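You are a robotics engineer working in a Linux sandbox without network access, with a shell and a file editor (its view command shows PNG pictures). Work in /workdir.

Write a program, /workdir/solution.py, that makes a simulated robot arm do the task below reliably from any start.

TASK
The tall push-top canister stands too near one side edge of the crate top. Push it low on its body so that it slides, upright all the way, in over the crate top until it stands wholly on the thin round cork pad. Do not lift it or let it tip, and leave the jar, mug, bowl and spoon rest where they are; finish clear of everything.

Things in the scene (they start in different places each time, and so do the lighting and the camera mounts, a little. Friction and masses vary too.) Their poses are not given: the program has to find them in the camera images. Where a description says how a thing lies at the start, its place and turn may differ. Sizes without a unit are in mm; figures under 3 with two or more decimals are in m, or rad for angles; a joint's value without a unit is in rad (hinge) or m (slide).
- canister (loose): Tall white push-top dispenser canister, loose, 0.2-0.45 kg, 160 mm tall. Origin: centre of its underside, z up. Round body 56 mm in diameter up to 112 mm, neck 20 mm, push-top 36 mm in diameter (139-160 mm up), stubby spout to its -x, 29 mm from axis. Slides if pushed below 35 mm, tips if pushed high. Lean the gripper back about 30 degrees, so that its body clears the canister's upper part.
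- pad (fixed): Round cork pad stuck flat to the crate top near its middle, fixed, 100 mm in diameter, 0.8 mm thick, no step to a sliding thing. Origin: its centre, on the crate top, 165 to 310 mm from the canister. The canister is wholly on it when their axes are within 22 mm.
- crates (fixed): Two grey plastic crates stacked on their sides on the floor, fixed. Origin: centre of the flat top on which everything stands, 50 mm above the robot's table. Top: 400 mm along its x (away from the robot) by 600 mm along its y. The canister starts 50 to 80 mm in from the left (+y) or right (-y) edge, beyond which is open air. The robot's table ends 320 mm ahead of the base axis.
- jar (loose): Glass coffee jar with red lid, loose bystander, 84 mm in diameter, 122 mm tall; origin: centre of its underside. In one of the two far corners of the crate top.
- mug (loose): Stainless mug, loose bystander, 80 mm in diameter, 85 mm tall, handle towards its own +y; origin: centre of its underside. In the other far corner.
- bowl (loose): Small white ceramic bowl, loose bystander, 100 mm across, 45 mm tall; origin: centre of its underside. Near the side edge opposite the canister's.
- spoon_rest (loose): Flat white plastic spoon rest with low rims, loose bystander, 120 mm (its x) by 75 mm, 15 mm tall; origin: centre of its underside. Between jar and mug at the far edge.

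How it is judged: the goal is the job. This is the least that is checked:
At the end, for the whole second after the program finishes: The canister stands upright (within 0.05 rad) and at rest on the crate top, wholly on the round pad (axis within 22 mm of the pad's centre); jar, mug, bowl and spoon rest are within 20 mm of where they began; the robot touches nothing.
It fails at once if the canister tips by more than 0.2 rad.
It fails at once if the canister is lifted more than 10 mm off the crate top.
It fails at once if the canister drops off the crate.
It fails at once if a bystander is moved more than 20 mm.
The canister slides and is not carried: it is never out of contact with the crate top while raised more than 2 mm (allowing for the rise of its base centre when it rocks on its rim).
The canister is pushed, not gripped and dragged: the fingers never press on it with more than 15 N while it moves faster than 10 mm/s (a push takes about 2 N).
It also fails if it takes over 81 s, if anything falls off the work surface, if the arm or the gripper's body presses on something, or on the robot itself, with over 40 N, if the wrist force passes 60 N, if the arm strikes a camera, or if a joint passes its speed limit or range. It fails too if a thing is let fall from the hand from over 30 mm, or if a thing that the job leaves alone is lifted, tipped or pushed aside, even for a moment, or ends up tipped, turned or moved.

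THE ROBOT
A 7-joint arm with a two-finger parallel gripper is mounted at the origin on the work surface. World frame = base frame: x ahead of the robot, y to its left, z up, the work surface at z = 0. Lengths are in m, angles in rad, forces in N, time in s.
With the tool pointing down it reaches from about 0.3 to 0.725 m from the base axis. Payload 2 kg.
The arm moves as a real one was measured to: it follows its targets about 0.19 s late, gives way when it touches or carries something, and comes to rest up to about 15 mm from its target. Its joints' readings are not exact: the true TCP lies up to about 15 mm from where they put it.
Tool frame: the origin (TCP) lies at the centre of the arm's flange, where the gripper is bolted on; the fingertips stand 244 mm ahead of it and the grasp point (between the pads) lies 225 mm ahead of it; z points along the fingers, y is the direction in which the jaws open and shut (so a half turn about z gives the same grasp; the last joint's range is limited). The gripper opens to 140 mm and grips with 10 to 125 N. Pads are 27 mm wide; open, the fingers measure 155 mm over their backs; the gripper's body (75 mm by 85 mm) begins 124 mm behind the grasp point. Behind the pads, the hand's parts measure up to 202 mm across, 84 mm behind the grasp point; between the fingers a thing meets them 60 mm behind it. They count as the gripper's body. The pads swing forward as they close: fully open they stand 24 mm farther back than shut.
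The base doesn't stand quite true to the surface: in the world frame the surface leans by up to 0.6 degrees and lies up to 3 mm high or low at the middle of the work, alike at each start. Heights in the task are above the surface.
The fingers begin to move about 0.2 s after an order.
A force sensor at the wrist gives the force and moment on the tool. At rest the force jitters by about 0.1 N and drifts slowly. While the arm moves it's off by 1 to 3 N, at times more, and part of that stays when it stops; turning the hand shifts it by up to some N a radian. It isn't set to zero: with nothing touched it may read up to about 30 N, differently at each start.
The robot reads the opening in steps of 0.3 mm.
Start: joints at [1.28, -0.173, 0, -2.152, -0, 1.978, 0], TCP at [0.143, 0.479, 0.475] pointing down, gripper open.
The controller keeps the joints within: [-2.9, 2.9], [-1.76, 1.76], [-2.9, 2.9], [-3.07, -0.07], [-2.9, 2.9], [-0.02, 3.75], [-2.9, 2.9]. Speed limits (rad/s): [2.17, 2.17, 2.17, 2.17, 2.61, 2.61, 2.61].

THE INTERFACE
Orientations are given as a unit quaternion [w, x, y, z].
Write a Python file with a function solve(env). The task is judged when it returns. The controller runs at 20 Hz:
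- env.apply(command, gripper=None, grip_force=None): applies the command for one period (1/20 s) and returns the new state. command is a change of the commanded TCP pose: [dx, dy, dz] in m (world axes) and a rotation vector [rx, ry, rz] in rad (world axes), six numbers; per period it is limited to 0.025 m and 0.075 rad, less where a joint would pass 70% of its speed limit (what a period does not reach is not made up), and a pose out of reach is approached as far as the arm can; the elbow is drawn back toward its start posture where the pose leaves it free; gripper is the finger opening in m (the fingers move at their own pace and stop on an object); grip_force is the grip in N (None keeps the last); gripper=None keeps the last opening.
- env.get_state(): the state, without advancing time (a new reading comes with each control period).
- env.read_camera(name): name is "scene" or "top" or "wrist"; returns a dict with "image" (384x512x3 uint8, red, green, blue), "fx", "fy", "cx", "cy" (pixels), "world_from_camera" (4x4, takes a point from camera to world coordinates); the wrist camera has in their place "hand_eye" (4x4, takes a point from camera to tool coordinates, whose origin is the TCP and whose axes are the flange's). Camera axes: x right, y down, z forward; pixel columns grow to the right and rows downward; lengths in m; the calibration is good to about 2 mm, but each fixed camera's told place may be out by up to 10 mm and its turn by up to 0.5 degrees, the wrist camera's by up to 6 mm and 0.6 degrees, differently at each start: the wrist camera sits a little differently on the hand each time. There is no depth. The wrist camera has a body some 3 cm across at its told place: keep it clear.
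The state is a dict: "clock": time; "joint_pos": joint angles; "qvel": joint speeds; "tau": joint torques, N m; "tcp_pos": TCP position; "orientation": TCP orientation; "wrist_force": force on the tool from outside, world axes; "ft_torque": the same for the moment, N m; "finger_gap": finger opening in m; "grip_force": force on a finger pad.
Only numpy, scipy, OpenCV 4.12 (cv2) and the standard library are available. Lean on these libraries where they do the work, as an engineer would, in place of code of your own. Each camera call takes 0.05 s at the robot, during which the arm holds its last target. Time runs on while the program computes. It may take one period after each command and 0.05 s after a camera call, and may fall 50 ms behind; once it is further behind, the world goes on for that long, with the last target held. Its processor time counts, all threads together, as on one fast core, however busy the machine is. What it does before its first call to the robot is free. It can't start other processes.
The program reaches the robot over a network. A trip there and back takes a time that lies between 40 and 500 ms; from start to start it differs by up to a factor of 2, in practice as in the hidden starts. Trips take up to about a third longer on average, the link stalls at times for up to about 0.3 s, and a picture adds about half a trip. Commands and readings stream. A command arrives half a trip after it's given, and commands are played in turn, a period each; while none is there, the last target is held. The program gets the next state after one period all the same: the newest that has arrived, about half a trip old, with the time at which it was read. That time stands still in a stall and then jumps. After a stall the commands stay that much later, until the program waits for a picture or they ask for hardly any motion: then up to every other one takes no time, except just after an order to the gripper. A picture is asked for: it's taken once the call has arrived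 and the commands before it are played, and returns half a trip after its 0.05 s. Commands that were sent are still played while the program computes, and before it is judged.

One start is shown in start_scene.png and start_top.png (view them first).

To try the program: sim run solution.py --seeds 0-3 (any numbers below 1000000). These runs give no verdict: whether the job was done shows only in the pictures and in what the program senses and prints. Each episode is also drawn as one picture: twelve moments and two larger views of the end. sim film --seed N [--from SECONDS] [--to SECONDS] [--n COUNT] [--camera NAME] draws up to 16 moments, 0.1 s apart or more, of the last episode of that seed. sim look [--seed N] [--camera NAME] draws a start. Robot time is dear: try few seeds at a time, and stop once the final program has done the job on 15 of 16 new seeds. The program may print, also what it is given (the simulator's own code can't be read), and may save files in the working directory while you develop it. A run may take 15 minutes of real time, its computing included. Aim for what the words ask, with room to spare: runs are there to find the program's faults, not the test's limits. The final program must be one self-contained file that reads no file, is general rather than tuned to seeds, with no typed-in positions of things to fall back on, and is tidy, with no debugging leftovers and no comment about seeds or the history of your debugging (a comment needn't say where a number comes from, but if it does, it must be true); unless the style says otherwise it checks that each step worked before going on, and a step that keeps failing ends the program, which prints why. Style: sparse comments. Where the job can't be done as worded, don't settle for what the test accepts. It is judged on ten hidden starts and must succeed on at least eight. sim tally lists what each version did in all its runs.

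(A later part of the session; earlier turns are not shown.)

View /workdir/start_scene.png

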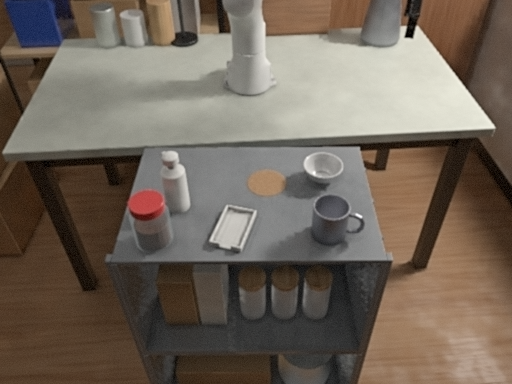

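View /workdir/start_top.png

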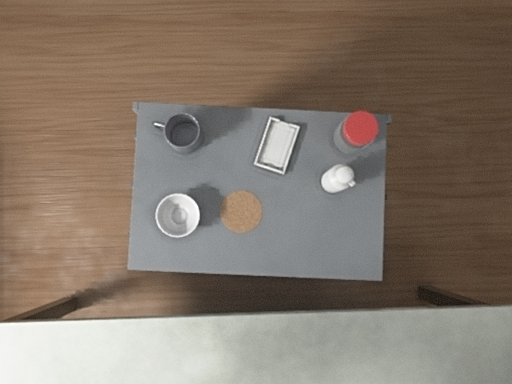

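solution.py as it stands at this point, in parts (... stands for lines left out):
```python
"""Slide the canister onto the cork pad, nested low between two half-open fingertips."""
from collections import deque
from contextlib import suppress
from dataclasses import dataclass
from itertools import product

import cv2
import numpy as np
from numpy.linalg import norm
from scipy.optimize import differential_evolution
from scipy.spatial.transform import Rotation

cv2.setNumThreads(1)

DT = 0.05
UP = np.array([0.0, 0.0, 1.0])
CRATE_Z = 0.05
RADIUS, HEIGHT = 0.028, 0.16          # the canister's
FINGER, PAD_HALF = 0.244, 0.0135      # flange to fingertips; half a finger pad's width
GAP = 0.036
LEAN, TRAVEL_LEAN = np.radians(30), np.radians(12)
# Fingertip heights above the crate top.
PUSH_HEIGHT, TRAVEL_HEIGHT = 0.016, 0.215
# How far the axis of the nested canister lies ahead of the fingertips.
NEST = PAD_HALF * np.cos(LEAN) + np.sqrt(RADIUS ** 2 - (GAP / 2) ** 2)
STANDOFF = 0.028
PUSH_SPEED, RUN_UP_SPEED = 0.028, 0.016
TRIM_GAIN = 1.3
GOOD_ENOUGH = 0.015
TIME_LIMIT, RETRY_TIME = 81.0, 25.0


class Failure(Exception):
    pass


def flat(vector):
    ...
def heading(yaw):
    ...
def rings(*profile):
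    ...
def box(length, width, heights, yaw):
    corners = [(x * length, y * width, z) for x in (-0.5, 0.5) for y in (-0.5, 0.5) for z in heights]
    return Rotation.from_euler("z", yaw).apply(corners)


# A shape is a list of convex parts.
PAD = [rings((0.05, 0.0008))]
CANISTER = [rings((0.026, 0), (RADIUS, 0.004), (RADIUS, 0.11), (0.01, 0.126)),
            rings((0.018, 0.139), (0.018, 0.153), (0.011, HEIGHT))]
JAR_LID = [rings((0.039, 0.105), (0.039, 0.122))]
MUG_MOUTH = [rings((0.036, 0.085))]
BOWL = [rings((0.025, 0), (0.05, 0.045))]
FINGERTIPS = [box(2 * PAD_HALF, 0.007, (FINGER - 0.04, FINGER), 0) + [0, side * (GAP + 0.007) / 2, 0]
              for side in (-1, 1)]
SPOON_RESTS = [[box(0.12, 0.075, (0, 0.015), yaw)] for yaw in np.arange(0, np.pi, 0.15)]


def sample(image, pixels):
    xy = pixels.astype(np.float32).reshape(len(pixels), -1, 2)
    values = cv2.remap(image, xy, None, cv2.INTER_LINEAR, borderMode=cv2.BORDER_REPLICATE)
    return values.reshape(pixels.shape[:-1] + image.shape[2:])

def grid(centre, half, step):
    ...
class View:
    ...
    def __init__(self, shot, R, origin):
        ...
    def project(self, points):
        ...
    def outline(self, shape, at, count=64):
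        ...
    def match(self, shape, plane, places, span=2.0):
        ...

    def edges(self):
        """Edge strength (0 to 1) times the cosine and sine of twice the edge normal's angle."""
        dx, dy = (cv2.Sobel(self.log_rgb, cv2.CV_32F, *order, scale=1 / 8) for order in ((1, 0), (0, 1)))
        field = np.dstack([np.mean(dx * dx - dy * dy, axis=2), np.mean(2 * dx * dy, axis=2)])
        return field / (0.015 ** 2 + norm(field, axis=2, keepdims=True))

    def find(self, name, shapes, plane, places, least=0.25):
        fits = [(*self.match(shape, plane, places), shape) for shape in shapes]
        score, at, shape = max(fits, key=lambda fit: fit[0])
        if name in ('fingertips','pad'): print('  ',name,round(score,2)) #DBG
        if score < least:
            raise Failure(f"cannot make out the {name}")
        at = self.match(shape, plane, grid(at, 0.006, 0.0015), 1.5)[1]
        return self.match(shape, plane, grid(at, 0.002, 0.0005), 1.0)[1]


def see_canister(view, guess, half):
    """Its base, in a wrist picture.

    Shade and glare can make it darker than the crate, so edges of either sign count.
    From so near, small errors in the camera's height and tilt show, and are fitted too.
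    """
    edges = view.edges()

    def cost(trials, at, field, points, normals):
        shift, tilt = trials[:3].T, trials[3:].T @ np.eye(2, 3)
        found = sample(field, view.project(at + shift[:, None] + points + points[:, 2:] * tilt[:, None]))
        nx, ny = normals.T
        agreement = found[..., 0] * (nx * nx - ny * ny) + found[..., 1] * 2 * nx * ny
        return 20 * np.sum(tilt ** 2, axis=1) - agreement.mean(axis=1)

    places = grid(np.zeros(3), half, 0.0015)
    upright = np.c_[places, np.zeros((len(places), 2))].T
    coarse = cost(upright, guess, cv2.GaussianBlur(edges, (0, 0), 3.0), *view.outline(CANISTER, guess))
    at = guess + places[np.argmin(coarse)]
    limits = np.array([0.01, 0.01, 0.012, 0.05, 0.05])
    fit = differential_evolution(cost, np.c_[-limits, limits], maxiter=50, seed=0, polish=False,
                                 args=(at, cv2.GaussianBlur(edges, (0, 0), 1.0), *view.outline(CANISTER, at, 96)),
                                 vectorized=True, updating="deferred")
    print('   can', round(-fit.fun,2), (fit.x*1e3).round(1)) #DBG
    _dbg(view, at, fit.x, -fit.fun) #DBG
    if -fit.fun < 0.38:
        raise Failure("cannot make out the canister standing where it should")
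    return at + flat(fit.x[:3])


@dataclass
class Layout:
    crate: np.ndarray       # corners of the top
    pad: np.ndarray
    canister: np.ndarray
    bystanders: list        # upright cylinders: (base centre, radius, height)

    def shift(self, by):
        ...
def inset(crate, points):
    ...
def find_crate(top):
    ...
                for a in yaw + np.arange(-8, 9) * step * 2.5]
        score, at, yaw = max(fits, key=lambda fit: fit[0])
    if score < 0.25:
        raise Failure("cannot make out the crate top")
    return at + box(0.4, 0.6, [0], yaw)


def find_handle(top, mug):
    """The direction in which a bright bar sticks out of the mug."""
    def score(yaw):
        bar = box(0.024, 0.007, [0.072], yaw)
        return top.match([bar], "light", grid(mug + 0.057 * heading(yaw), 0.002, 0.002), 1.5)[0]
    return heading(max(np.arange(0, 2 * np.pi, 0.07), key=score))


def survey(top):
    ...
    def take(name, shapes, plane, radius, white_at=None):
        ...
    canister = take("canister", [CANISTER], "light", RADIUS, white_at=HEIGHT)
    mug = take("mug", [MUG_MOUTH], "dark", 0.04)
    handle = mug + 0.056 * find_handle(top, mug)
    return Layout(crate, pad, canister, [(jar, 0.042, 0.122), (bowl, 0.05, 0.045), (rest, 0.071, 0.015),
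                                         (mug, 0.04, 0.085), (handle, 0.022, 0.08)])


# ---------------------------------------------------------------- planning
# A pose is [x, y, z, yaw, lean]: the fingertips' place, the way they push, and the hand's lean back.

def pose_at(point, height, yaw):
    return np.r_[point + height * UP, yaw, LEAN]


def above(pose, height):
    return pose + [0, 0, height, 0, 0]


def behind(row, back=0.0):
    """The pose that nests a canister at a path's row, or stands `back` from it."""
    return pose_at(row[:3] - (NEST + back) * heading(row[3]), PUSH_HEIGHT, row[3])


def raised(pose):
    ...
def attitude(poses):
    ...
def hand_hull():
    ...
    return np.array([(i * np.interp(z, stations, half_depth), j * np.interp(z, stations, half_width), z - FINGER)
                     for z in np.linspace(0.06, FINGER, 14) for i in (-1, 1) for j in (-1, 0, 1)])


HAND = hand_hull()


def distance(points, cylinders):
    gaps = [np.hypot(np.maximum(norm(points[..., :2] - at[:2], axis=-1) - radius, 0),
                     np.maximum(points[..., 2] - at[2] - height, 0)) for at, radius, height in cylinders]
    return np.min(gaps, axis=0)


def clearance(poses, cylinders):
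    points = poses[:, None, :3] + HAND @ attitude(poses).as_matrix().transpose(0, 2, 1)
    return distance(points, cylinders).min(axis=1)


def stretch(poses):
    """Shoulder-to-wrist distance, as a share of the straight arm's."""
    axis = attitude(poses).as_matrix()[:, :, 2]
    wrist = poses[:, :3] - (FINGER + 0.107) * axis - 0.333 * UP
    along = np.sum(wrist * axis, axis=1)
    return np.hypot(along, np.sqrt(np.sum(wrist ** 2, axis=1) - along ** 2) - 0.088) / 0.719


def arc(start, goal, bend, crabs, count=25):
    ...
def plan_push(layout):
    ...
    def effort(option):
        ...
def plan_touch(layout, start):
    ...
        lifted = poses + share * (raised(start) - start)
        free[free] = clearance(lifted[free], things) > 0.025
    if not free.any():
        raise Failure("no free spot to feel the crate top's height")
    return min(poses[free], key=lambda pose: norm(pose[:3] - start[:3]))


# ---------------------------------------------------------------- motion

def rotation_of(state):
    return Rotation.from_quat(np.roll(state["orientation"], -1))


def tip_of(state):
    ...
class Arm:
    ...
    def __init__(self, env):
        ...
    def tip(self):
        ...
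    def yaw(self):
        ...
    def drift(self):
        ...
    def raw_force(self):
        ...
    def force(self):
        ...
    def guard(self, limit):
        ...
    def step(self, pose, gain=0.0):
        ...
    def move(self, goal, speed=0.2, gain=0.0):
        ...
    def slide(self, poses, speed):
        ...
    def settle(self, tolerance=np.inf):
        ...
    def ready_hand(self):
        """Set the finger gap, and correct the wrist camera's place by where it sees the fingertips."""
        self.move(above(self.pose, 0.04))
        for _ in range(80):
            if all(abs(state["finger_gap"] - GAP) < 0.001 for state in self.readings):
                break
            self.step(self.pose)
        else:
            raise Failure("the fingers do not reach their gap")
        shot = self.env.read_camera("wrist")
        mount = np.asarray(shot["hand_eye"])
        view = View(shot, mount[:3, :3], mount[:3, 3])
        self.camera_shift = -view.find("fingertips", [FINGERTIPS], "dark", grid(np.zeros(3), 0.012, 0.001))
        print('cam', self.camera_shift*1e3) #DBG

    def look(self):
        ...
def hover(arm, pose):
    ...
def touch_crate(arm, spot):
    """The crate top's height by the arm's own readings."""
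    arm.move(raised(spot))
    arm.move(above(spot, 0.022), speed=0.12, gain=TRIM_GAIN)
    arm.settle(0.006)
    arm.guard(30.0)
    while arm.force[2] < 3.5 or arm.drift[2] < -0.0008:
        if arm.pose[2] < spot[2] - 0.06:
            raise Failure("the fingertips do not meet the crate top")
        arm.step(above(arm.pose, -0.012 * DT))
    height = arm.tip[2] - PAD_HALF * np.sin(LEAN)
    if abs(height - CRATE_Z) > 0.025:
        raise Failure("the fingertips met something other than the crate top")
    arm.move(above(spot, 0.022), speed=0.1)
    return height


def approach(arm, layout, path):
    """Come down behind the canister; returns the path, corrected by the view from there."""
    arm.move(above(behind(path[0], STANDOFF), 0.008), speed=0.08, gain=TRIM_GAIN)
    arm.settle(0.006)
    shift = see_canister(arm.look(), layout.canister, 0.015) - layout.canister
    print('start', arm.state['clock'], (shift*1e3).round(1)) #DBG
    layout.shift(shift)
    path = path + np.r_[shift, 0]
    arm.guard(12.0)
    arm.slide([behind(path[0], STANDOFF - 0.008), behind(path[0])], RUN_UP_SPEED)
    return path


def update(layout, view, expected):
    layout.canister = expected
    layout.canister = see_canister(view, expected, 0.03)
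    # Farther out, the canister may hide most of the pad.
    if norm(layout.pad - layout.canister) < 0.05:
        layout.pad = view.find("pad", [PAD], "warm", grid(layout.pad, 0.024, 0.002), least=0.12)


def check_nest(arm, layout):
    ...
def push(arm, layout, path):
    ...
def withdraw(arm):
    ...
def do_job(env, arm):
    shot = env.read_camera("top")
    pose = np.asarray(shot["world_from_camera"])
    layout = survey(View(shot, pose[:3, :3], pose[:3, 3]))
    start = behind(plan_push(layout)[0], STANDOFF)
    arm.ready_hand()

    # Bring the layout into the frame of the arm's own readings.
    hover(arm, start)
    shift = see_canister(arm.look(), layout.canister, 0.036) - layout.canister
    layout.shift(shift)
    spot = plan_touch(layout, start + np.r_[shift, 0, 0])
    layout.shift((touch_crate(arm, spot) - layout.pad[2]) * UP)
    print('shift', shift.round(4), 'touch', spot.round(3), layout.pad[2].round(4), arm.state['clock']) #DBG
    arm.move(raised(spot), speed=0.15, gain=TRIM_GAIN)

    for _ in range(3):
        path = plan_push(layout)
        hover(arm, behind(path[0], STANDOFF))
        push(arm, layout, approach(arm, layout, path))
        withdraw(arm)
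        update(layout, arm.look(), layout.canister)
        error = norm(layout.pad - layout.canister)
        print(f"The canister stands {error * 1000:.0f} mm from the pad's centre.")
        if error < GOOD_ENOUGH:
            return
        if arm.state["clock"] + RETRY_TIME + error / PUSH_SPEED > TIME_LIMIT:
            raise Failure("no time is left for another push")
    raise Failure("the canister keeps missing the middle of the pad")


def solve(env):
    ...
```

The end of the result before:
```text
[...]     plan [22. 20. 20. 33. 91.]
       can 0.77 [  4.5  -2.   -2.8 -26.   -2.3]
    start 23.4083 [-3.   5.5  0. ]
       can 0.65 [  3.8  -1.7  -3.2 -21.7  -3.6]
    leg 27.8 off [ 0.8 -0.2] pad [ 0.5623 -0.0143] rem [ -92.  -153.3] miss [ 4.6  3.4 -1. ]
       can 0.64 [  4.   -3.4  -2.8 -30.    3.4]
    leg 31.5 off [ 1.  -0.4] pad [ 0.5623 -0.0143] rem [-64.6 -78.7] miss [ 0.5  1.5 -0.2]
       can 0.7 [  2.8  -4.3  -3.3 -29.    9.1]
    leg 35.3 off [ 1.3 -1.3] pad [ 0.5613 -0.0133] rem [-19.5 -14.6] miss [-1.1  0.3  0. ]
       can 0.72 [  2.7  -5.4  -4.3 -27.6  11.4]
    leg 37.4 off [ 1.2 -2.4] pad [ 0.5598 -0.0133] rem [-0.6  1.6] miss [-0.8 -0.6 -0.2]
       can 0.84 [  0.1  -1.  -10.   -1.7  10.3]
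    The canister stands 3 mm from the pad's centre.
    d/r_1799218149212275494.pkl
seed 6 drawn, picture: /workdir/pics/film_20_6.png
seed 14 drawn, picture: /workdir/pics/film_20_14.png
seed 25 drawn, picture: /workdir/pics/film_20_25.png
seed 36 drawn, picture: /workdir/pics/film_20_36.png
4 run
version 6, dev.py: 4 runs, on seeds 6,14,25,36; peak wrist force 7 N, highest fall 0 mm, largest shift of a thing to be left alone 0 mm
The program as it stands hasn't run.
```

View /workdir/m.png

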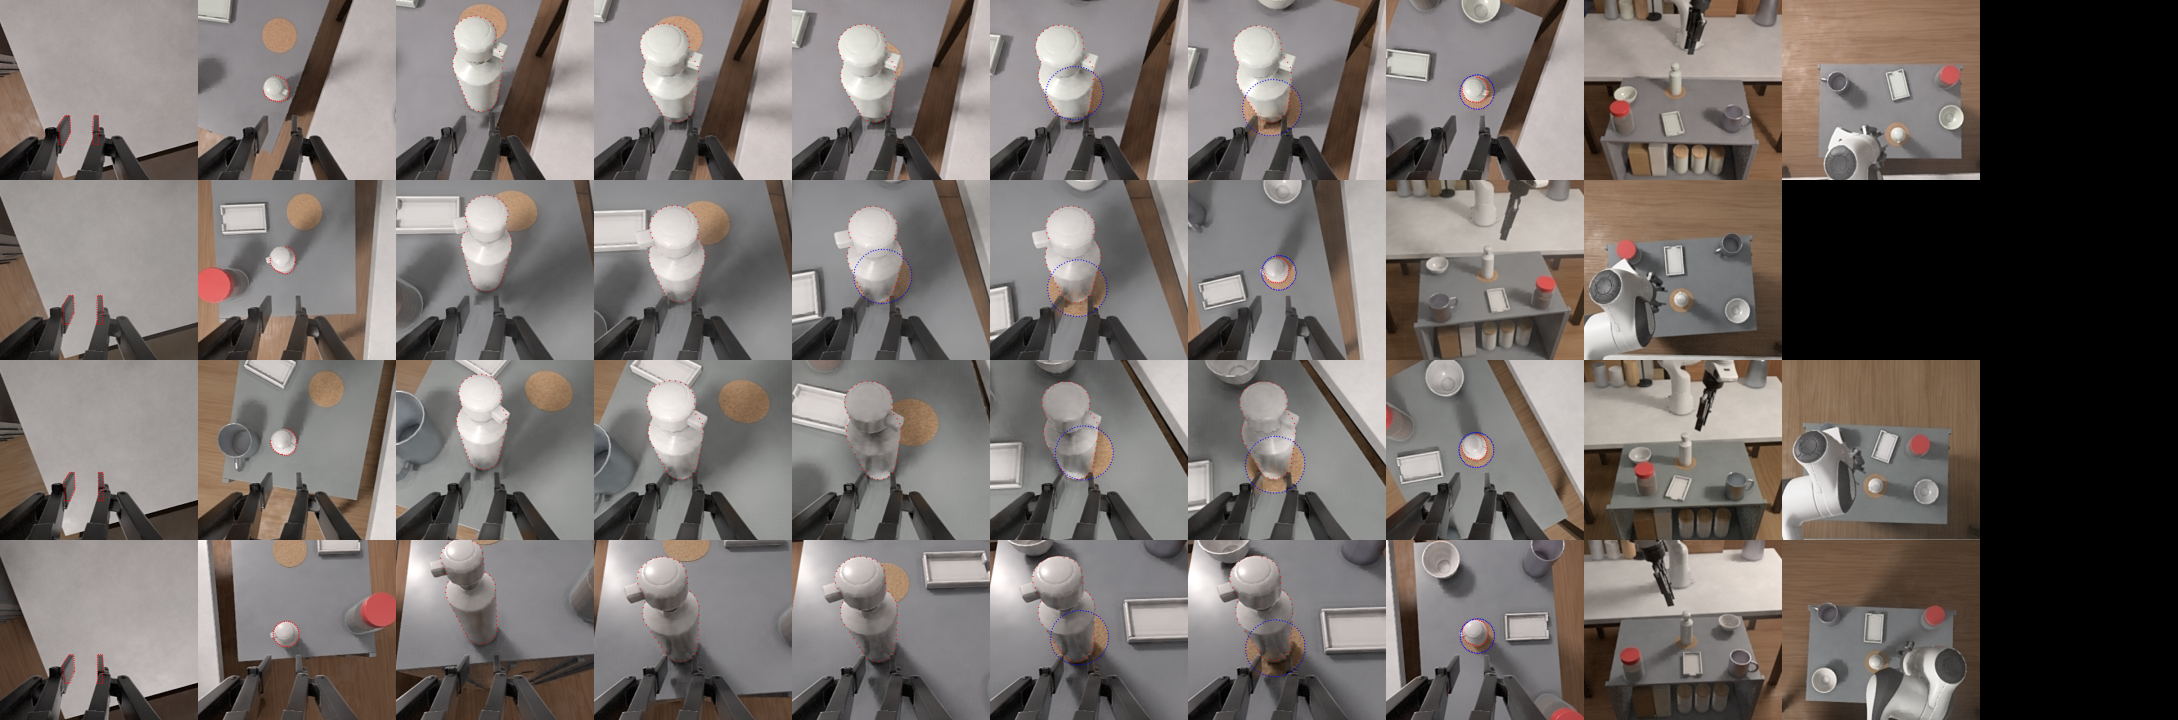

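```bash
cd /workdir; mkdir -p lk; for s in $(seq 40 139); do f=$(sim look --seed $s --camera top | awk '{print $2}'); cp $f lk/$s.png; done; cat > t5.py <<'E'
import pickle,glob
import solution as S
from solution import *
d0=pickle.load(open(sorted(glob.glob('d/g_*.pkl'))[0],'rb'))['top']
log=[];S.print=lambda *a:log.append(a)
out=[]
for s in range(40,140):
    d=dict(d0,image=cv2.imread(f'lk/{s}.png')[:,:,::-1].copy());P=d['world_from_camera'];v=View(d,P[:3,:3],P[:3,3])
    im=d['image'][:,:,::-1].copy()
    try:
        L=survey(v)
        for sh,at,c in [(PAD,L.pad,(255,0,0)),(CANISTER,L.canister,(0,0,255))]+[([rings((b[1],b[2]))],b[0],(0,255,0)) for b in L.bystanders]:
            for q in v.project(v.outline(sh,at,32)[0]+at): cv2.circle(im,tuple(np.round(q).astype(int)),1,c,-1)
        L.shift(np.array([.015,0,0]));pa=plan_push(L); i=log[-1][1]
        sp=plan_touch(L,behind(pa[0],STANDOFF))
        if i[3]<33 or i[4]>93: print(s,i)
    except Failure as e: print(s,e)
    im=cv2.resize(im[80:320,100:420],(208,156),interpolation=cv2.INTER_AREA);cv2.putText(im,str(s),(0,150),0,.5,(0,255,255));out.append(im)
cv2.imwrite('m.png',np.vstack([np.hstack(out[i:i+10]) for i in range(0,len(out),10)]))
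E
OMP_NUM_THREADS=1 python3 t5.py
```

View /workdir/m.png

```text
45 [-22. -20. -10.  35.  95.]
47 no push is both clear of the bystanders and within reach
52 [30. 20. 20. 36. 97.]
53 [30. 20. 20. 18. 96.]
55 [22. 20. 20. 56. 94.]
64 [22. 20. 20. 11. 94.]
65 [  0. -20.   0.  25.  92.]
66 no push is both clear of the bystanders and within reach
75 no push is both clear of the bystanders and within reach
78 [22. 20. 20. 12. 94.]
79 [30. 20. 10. 10. 96.]
81 [15. 20. 20. 26. 89.]
83 [22. 20. 20. 28. 90.]
85 [ 7. 20. 20. 25. 95.]
92 [-30. -20. -10.  12.  92.]
94 no push is both clear of the bystanders and within reach
100 [ 0.  0.  0. 28. 81.]
106 [ 7. 20. 20. 11. 92.]
111 [30. 20. 20. 13. 90.]
114 [-22. -20. -20.  49.  94.]
120 no push is both clear of the bystanders and within reach
125 [-15. -20. -20.  32.  96.]
126 [15. 20. 20. 28. 95.]
128 [-30. -20. -20.  26.  93.]
134 [22. 20. 20. 34. 94.]
139 [15. 20. 10. 16. 97.]
```

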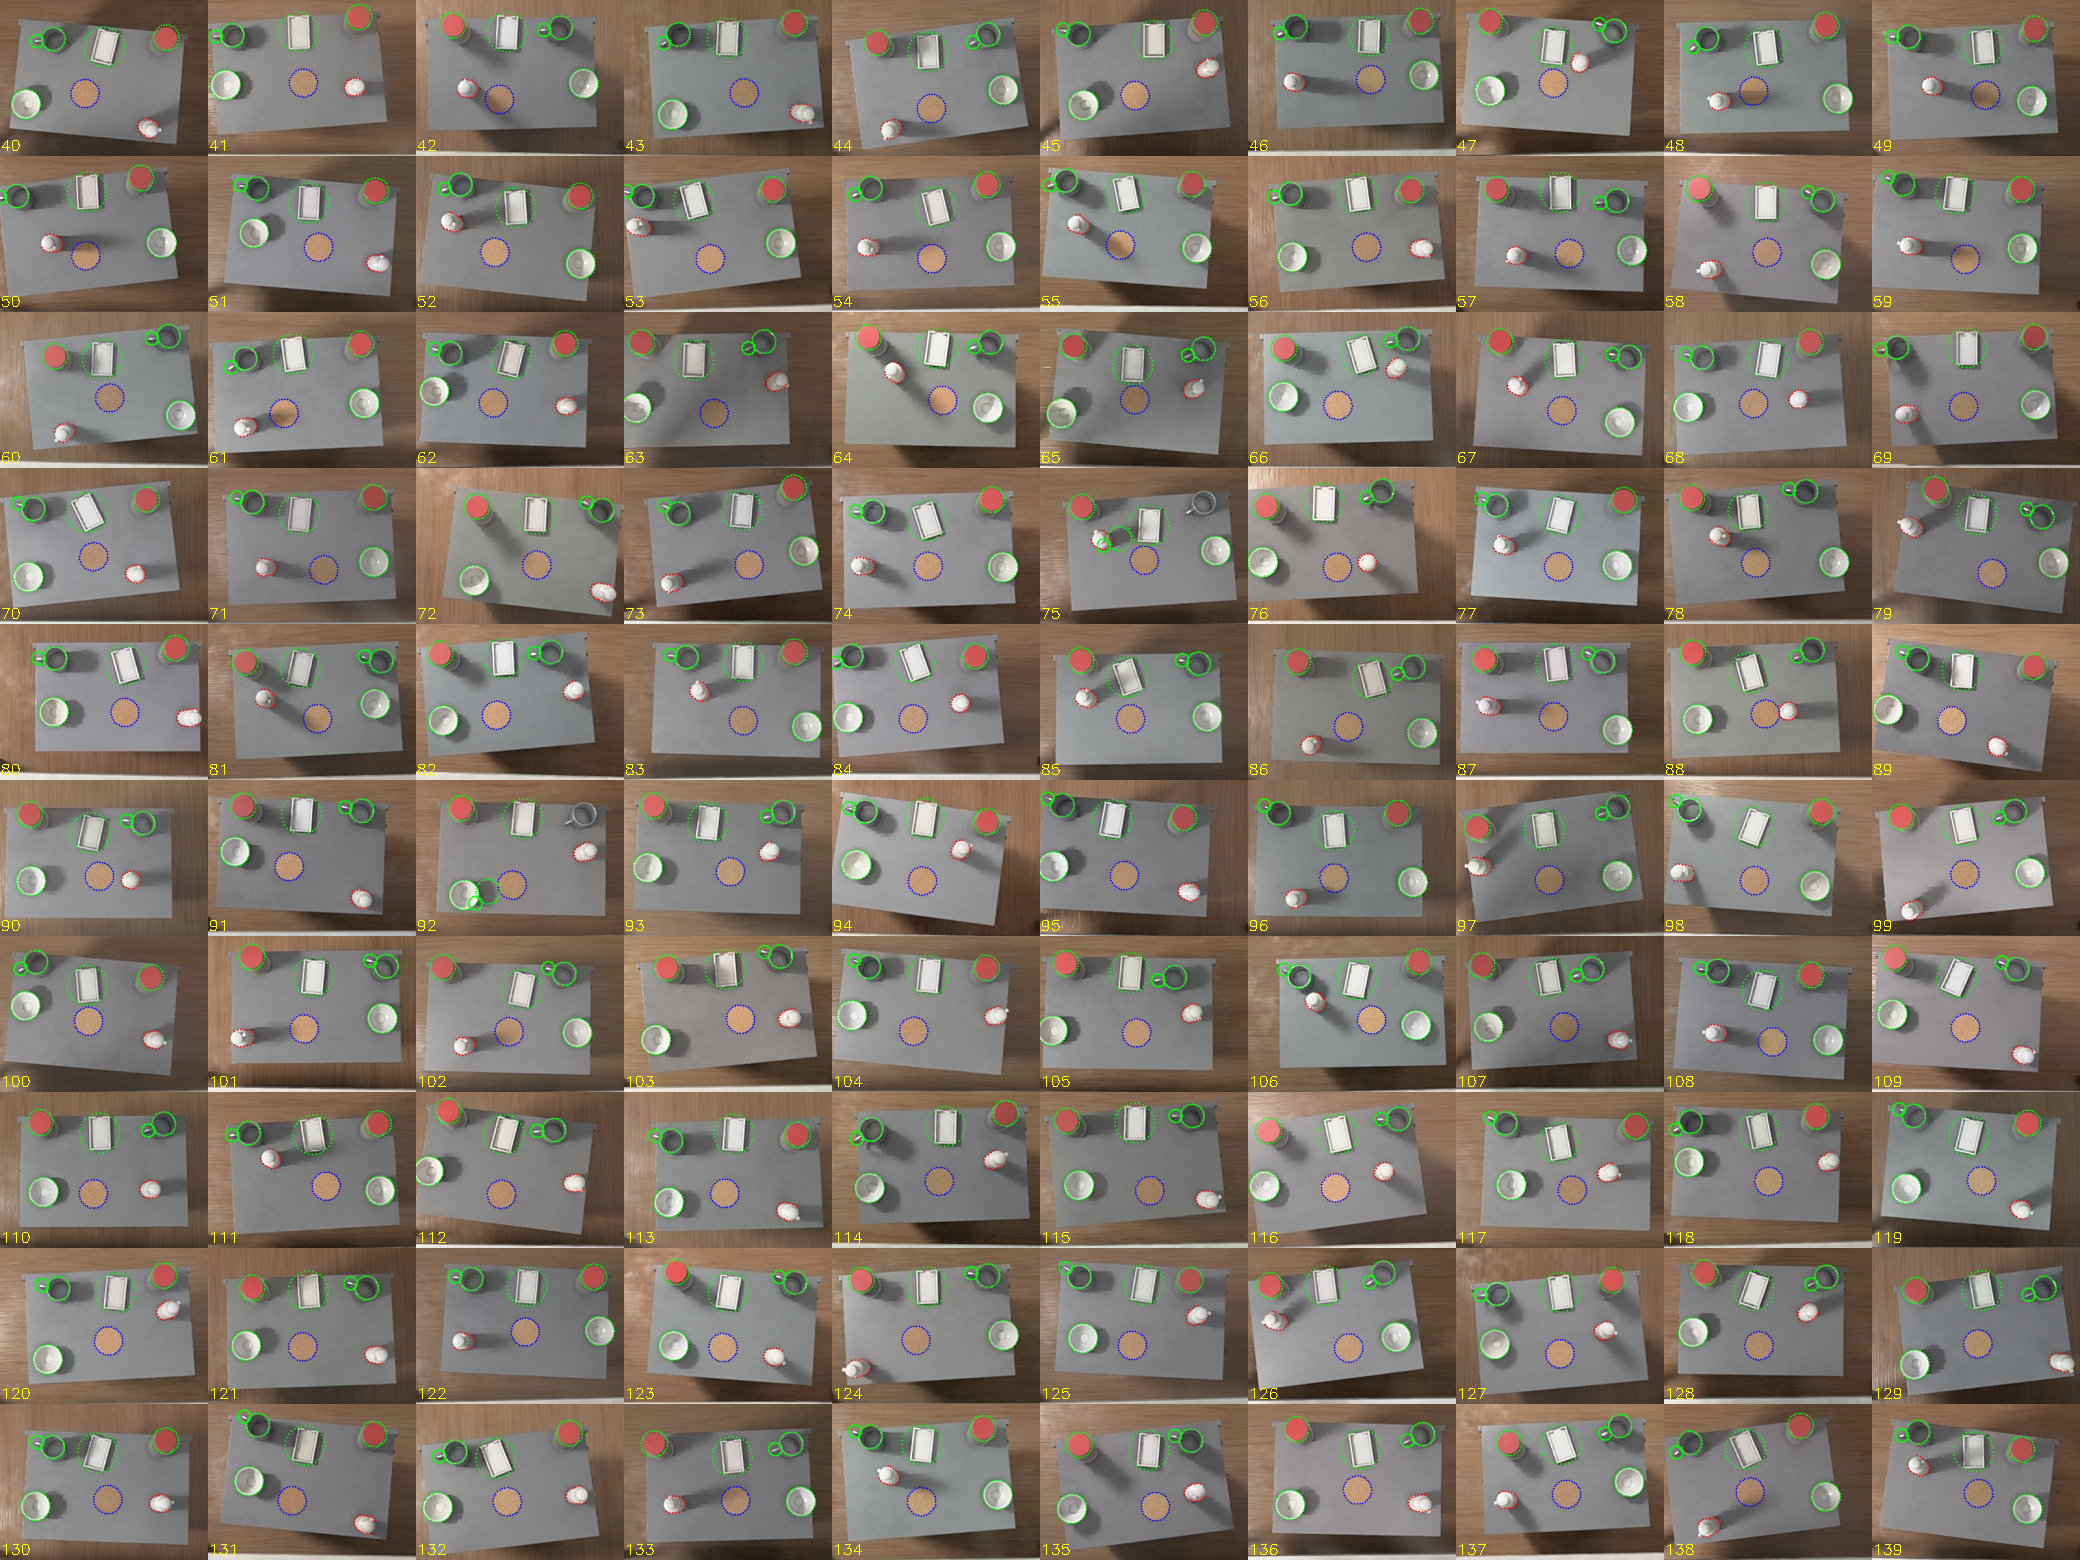

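```bash
cd /workdir; python3 - <<'E'
s=open('solution.py').read()
def rep(a,b):
    global s
    assert a in s,a
    s=s.replace(a,b)
rep("layout.canister, 0.036)","layout.canister, 0.04)")
rep("MUG_MOUTH = [rings((0.036, 0.085))]\n","")
rep("SPOON_RESTS = [[box(0.12, 0.075, (0, 0.015), yaw)] for yaw in np.arange(0, np.pi, 0.15)]\n","")
a=s.index("    def find(self");b=s.index("def see_canister")
s=s[:a]+'''    def find(self, name, shape, plane, places, least=0.25):
        score, at = self.match(shape, plane, places) if len(places) else (0.0, None)
        if name in ('fingertips','pad'): print('  ',name,round(score,2)) #DBG
        if score < least:
            raise Failure(f"cannot make out the {name}")
        at = self.match(shape, plane, grid(at, 0.006, 0.0015), 1.5)[1]
        return self.match(shape, plane, grid(at, 0.002, 0.0005), 1.0)[1]

    def light(self, points):
        return sample(self.planes["light"], self.project(points))


'''+s[b:]
rep('[FINGERTIPS], "dark"','FINGERTIPS, "dark"');rep('"pad", [PAD], "warm", grid','"pad", PAD, "warm", grid')
a=s.index("@dataclass");b=s.index("def inset")
s=s[:a]+'''@dataclass(frozen=True)
class Solid:
    """An upright rectangle grown by a radius; without the rectangle, a cylinder."""
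    base: np.ndarray
    height: float
    radius: float = 0.0
    half_size: tuple = (0.0, 0.0)
    yaw: float = 0.0

    def distance(self, points):
        offset = points - self.base
        local = offset @ np.c_[heading(self.yaw), heading(self.yaw + np.pi / 2)]
        beside = norm(np.maximum(np.abs(local) - self.half_size, 0), axis=-1) - self.radius
        return np.hypot(np.maximum(beside, 0), np.maximum(offset[..., 2] - self.height, 0))


@dataclass
class Layout:
    crate: np.ndarray       # corners of its top
    pad: np.ndarray
    canister: np.ndarray
    bystanders: list

    def shift(self, by):
        self.crate, self.pad, self.canister = self.crate + by, self.pad + by, self.canister + by
        self.bystanders = [replace(solid, base=solid.base + by) for solid in self.bystanders]


'''+s[b:]
rep("import dataclass","import dataclass, replace")
a=s.index("def find_handle");b=s.index("# ---------------------------------------------------------------- planning")
s=s[:a]+'''def find_mug(top, places):
    """Body and handle: a thin bright rim, and a bright bar that sticks out of it."""
    def rim(places):
        inner, on, outer = (top.light(places[:, None] + rings((r, 0.085))) for r in (0.033, 0.0385, 0.044))
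        score = np.clip(np.minimum(on - inner, on - outer) / 0.15, -0.2, 1).mean(axis=1)
        rim.sc = score #DBG
        return score.max(), places[np.argmax(score)]

    def handle(yaw):
        bar = box(0.024, 0.007, [0.072], yaw)
        return top.match([bar], "light", grid(at + 0.057 * heading(yaw), 0.002, 0.002), 1.5)[0]

    at = rim(places)[1]
    sc = rim.sc; second = sc[norm(places - at, axis=1) > .03].max() #DBG
    score, at = rim(grid(at, 0.005, 0.001))
    print('   mug', round(sc.max(),2), round(score, 2), round(second, 2)) #DBG
    if score < 0.2:
        raise Failure("cannot make out the mug")
    yaw = max(np.arange(0, 2 * np.pi, 0.07), key=handle)
    return [Solid(at, 0.085, 0.04), Solid(at + 0.052 * heading(yaw), 0.08, 0.012, (0.014, 0.0), yaw)]


def find_spoon_rest(top, places):
    def tray(yaw):
        return [box(0.12, 0.075, (0, 0.015), yaw)]

    yaw = max(np.arange(0, np.pi, 0.12), key=lambda a: top.match(tray(a), "light", places)[0])
    return Solid(top.find("spoon rest", tray(yaw), "light", places), 0.015, 0.002, (0.06, 0.0375), yaw)


def survey(top):
    crate = find_crate(top)
    places = grid(crate.mean(axis=0), np.ptp(crate[:, :2], axis=0) / 2, 0.004)
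    places = places[inset(crate, places) > 0.01]
    white = np.median(top.light(places)) + 0.1

    def away_from(*solids):
        return places[np.all([solid.distance(places) > 0.02 for solid in solids], axis=0)]

    pad = top.find("pad", PAD, "warm", places[inset(crate, places) > 0.05])
    jar = Solid(top.find("jar", JAR_LID, "red", places), 0.122, 0.042)
    bowl = Solid(top.find("bowl", BOWL, "light", away_from(jar)), 0.045, 0.05)
    places = away_from(jar, bowl)
    rest = find_spoon_rest(top, places[top.light(places) > white])
    places = away_from(rest)
    canister = top.find("canister", CANISTER, "light", places[top.light(places + HEIGHT * UP) > white])
    mug = find_mug(top, away_from(Solid(canister, HEIGHT, RADIUS)))
    return Layout(crate, pad, canister, [jar, bowl, rest, *mug])


'''+s[b:]
# planning with lean as a choice
rep('''def pose_at(point, height, yaw):
    return np.r_[point + height * UP, yaw, LEAN]


''','')
rep('''    return pose_at(row[:3] - (NEST + back) * heading(row[3]), PUSH_HEIGHT, row[3])''','''    return np.r_[row[:3] - (NEST + back) * heading(row[3]) + PUSH_HEIGHT * UP, row[3:]]''')
a=s.index("def distance(points, cylinders)");b=s.index("def stretch")
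s=s[:a]+'''def clearance(poses, solids):
    points = poses[:, None, :3] + HAND @ attitude(poses).as_matrix().transpose(0, 2, 1)
    return np.min([solid.distance(points) for solid in solids], axis=(0, 2))


'''+s[b:]
a=s.index("def arc(");b=s.index("# ---------------------------------------------------------------- motion")
s=s[:a]+'''def arc(start, goal, bend, first_crab, last_crab, lean):
    """A path for the canister, as rows [x, y, z, hand's yaw, hand's lean].

    It sets off `bend` from the straight line; a crab is the hand's yaw off the path's direction.
    """
    chord = goal - start
    yaw = np.arctan2(chord[1], chord[0]) % (2 * np.pi)
    control = start + norm(chord) / 2 / np.cos(bend) * heading(yaw + bend)
    t = np.linspace(0, 1, 25)[:, None]
    points = (1 - t) ** 2 * start + 2 * t * (1 - t) * control + t ** 2 * goal
    return np.c_[points, yaw + (1 - t) * (bend + first_crab) + t * (last_crab - bend), np.full_like(t, lean)]


def plan_push(layout):
    """The plainest path that keeps hand and canister clear, on the crate, and within reach."""
    def weigh(choice):
        bend, first_crab, last_crab, lean = choice
        path = arc(layout.canister, layout.pad, *choice)
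        ends = [behind(row, STANDOFF) for row in path[[0, -1]]]
        poses = np.vstack([behind(row) for row in path[::2]] + [np.linspace(end, raised(end), 8) for end in ends])
        room = min(clearance(poses, layout.bystanders).min(),
                   min(solid.distance(path[:, :3]).min() for solid in layout.bystanders) - RADIUS)
        edge = inset(layout.crate, path)
        outward = max(min(edge[0], 0.06) - edge.min(), 0)
        reach = stretch(poses).max()
        last_joint = np.abs(np.arctan2(poses[:, 1], poses[:, 0]) + np.pi - poses[:, 3]).max()
        cost = (bend ** 2 + 2 * (first_crab ** 2 + last_crab ** 2) + 25 * (lean - LEAN) ** 2
                + (max(0.04 - room, 0) / 0.016) ** 2 + (max(reach - 0.9, 0) / 0.05) ** 2
                + (outward / 0.005) ** 2 + (max(last_joint - 2.3, 0) / 0.2) ** 2)
        weigh.info = (*np.degrees(choice), room * 1e3, reach * 100) #DBG
        return cost, room > 0.008 and reach < 0.985 and outward < 0.01 and last_joint < 2.6

    bounds = [(-1.1, 1.1), (-MAX_CRAB, MAX_CRAB), (-MAX_CRAB, MAX_CRAB), (MIN_LEAN, LEAN)]
    seeds = [(bend, crab, crab, LEAN) for bend in np.linspace(-1, 1, 11) for crab in (-MAX_CRAB, 0, MAX_CRAB)]
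    best = min(seeds, key=lambda choice: weigh(choice)[0])
    best = minimize(lambda choice: weigh(choice)[0], best, method="SLSQP", bounds=bounds,
                    options={"eps": 0.002, "ftol": 0.001, "maxiter": 20}).x
    weigh(best); print('plan', np.round(weigh.info)) #DBG
    if not weigh(best)[1]:
        raise Failure("no push is both clear of the bystanders and within reach")
    return arc(layout.canister, layout.pad, *best)


def plan_touch(layout, start):
    """The pose over a free spot of the crate top that is nearest to the push's start."""
    spots = grid(start[:3], 0.25, 0.0125)
    spots = spots[inset(layout.crate, spots) > 0.04]
    poses = np.c_[spots, np.tile(start[3:], (len(spots), 1))]
    solids = layout.bystanders + [Solid(layout.canister, HEIGHT, RADIUS)]
    free = stretch(poses) < max(0.92, stretch(start[None])[0])
    for share in np.linspace(-0.05, 1, 7):
        if free.any():
            free[free] = clearance(poses[free] + share * (raised(start) - start), solids) > 0.03
    if not free.any():
        raise Failure("there is no free spot to feel the crate top's height")
    return min(poses[free], key=lambda pose: norm(pose[:3] - start[:3]))


'''+s[b:]
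s=s.replace("seeds = [(bend","guesses = [(bend").replace("min(seeds,","min(guesses,")
rep("from itertools import product\n","")
rep("import differential_evolution","import differential_evolution, minimize")
rep("LEAN, TRAVEL_LEAN = np.radians(30), np.radians(12)","LEAN, MIN_LEAN, TRAVEL_LEAN = np.radians([30, 24, 12])\nMAX_CRAB = np.radians(26)")
rep("PAD_HALF * np.sin(LEAN)","PAD_HALF * np.sin(spot[4])")
rep("""    arm.move(above(behind(path[0], STANDOFF), 0.008), speed=0.08, gain=TRIM_GAIN)
""","""    start = behind(path[0], STANDOFF)
    arm.move(0.7 * start + 0.3 * raised(start), speed=0.09, gain=TRIM_GAIN)
""")
rep("""    path = path + np.r_[shift, 0]
    arm.guard(12.0)
    arm.slide([behind(path[0], STANDOFF - 0.008), behind(path[0])], RUN_UP_SPEED)
""","""    path = path + np.r_[shift, 0, 0]
    arm.guard(12.0)
    arm.slide([above(behind(path[0], STANDOFF), 0.006)], PUSH_SPEED)
    arm.slide([behind(path[0], STANDOFF - 0.01), behind(path[0])], RUN_UP_SPEED)
""")
rep("RETRY_TIME = 81.0, 25.0","RETRY_TIME = 81.0, 27.0")
open('solution.py','w').write(s)
t=open('t5.py').read()
t=t.replace("[([rings((b[1],b[2]))],b[0],(0,255,0)) for b in L.bystanders]","[([np.vstack([rings((b.radius,b.height))+c for c in box(2*b.half_size[0],2*b.half_size[1],[0],b.yaw)])],b.base,(0,255,0)) for b in L.bystanders]")
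t=t.replace("L=survey(v)","t=time.process_time();L=survey(v);mug=log[-1][1:];T.append(time.process_time()-t)\n        if mug[0]-mug[2]<.2 or mug[1]<.35: print(s,'mug',mug)").replace("import pickle","T=[]\nimport time,pickle")
t=t.replace("i[3]<33 or i[4]>93: print(s,i)","i[4]<28 or i[5]>94: print(s,i,round(time.process_time()-t-T[-1],2))").replace("print(s,e)","print(s,e,log[-1])")+"print(max(T))"
open('t5.py','w').write(t)
E
OMP_NUM_THREADS=1 python3 t5.py
```

View /workdir/m.png

```text
46 mug (np.float32(0.18), np.float32(0.28), np.float32(0.09))
47 no push is both clear of the bystanders and within reach ('plan', array([ -8., -26., -11.,  30.,   2.,  96.]))
53 [28. 26. 23. 30. 30. 95.] 0.21
59 mug (np.float32(0.26), np.float32(0.29), np.float32(0.09))
64 [27. 26. 26. 28. 25. 91.] 0.18
66 no push is both clear of the bystanders and within reach ('plan', array([-13., -26.,   0.,  30.,   1., 100.]))
75 [ 9. 25. 18. 30. 13. 91.] 0.18
78 [21. 26. 24. 30. 22. 93.] 0.13
79 [20. 26. -0. 30. 26. 98.] 0.11
85 [ 5. 26. 11. 30. 27. 94.] 0.3
94 no push is both clear of the bystanders and within reach ('plan', array([-23., -23., -12.,  28.,   0.,  91.]))
106 [12. 26. 20. 29. 19. 89.] 0.14
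111 [23. 26. 24. 27. 21. 88.] 0.23
120 [-21. -26. -19.  30.  20.  98.] 0.19
139 mug (np.float32(0.29), np.float32(0.34), np.float32(0.08))
139 [10. 26. -0. 30. 19. 96.] 0.15
0.9698359839999995
```

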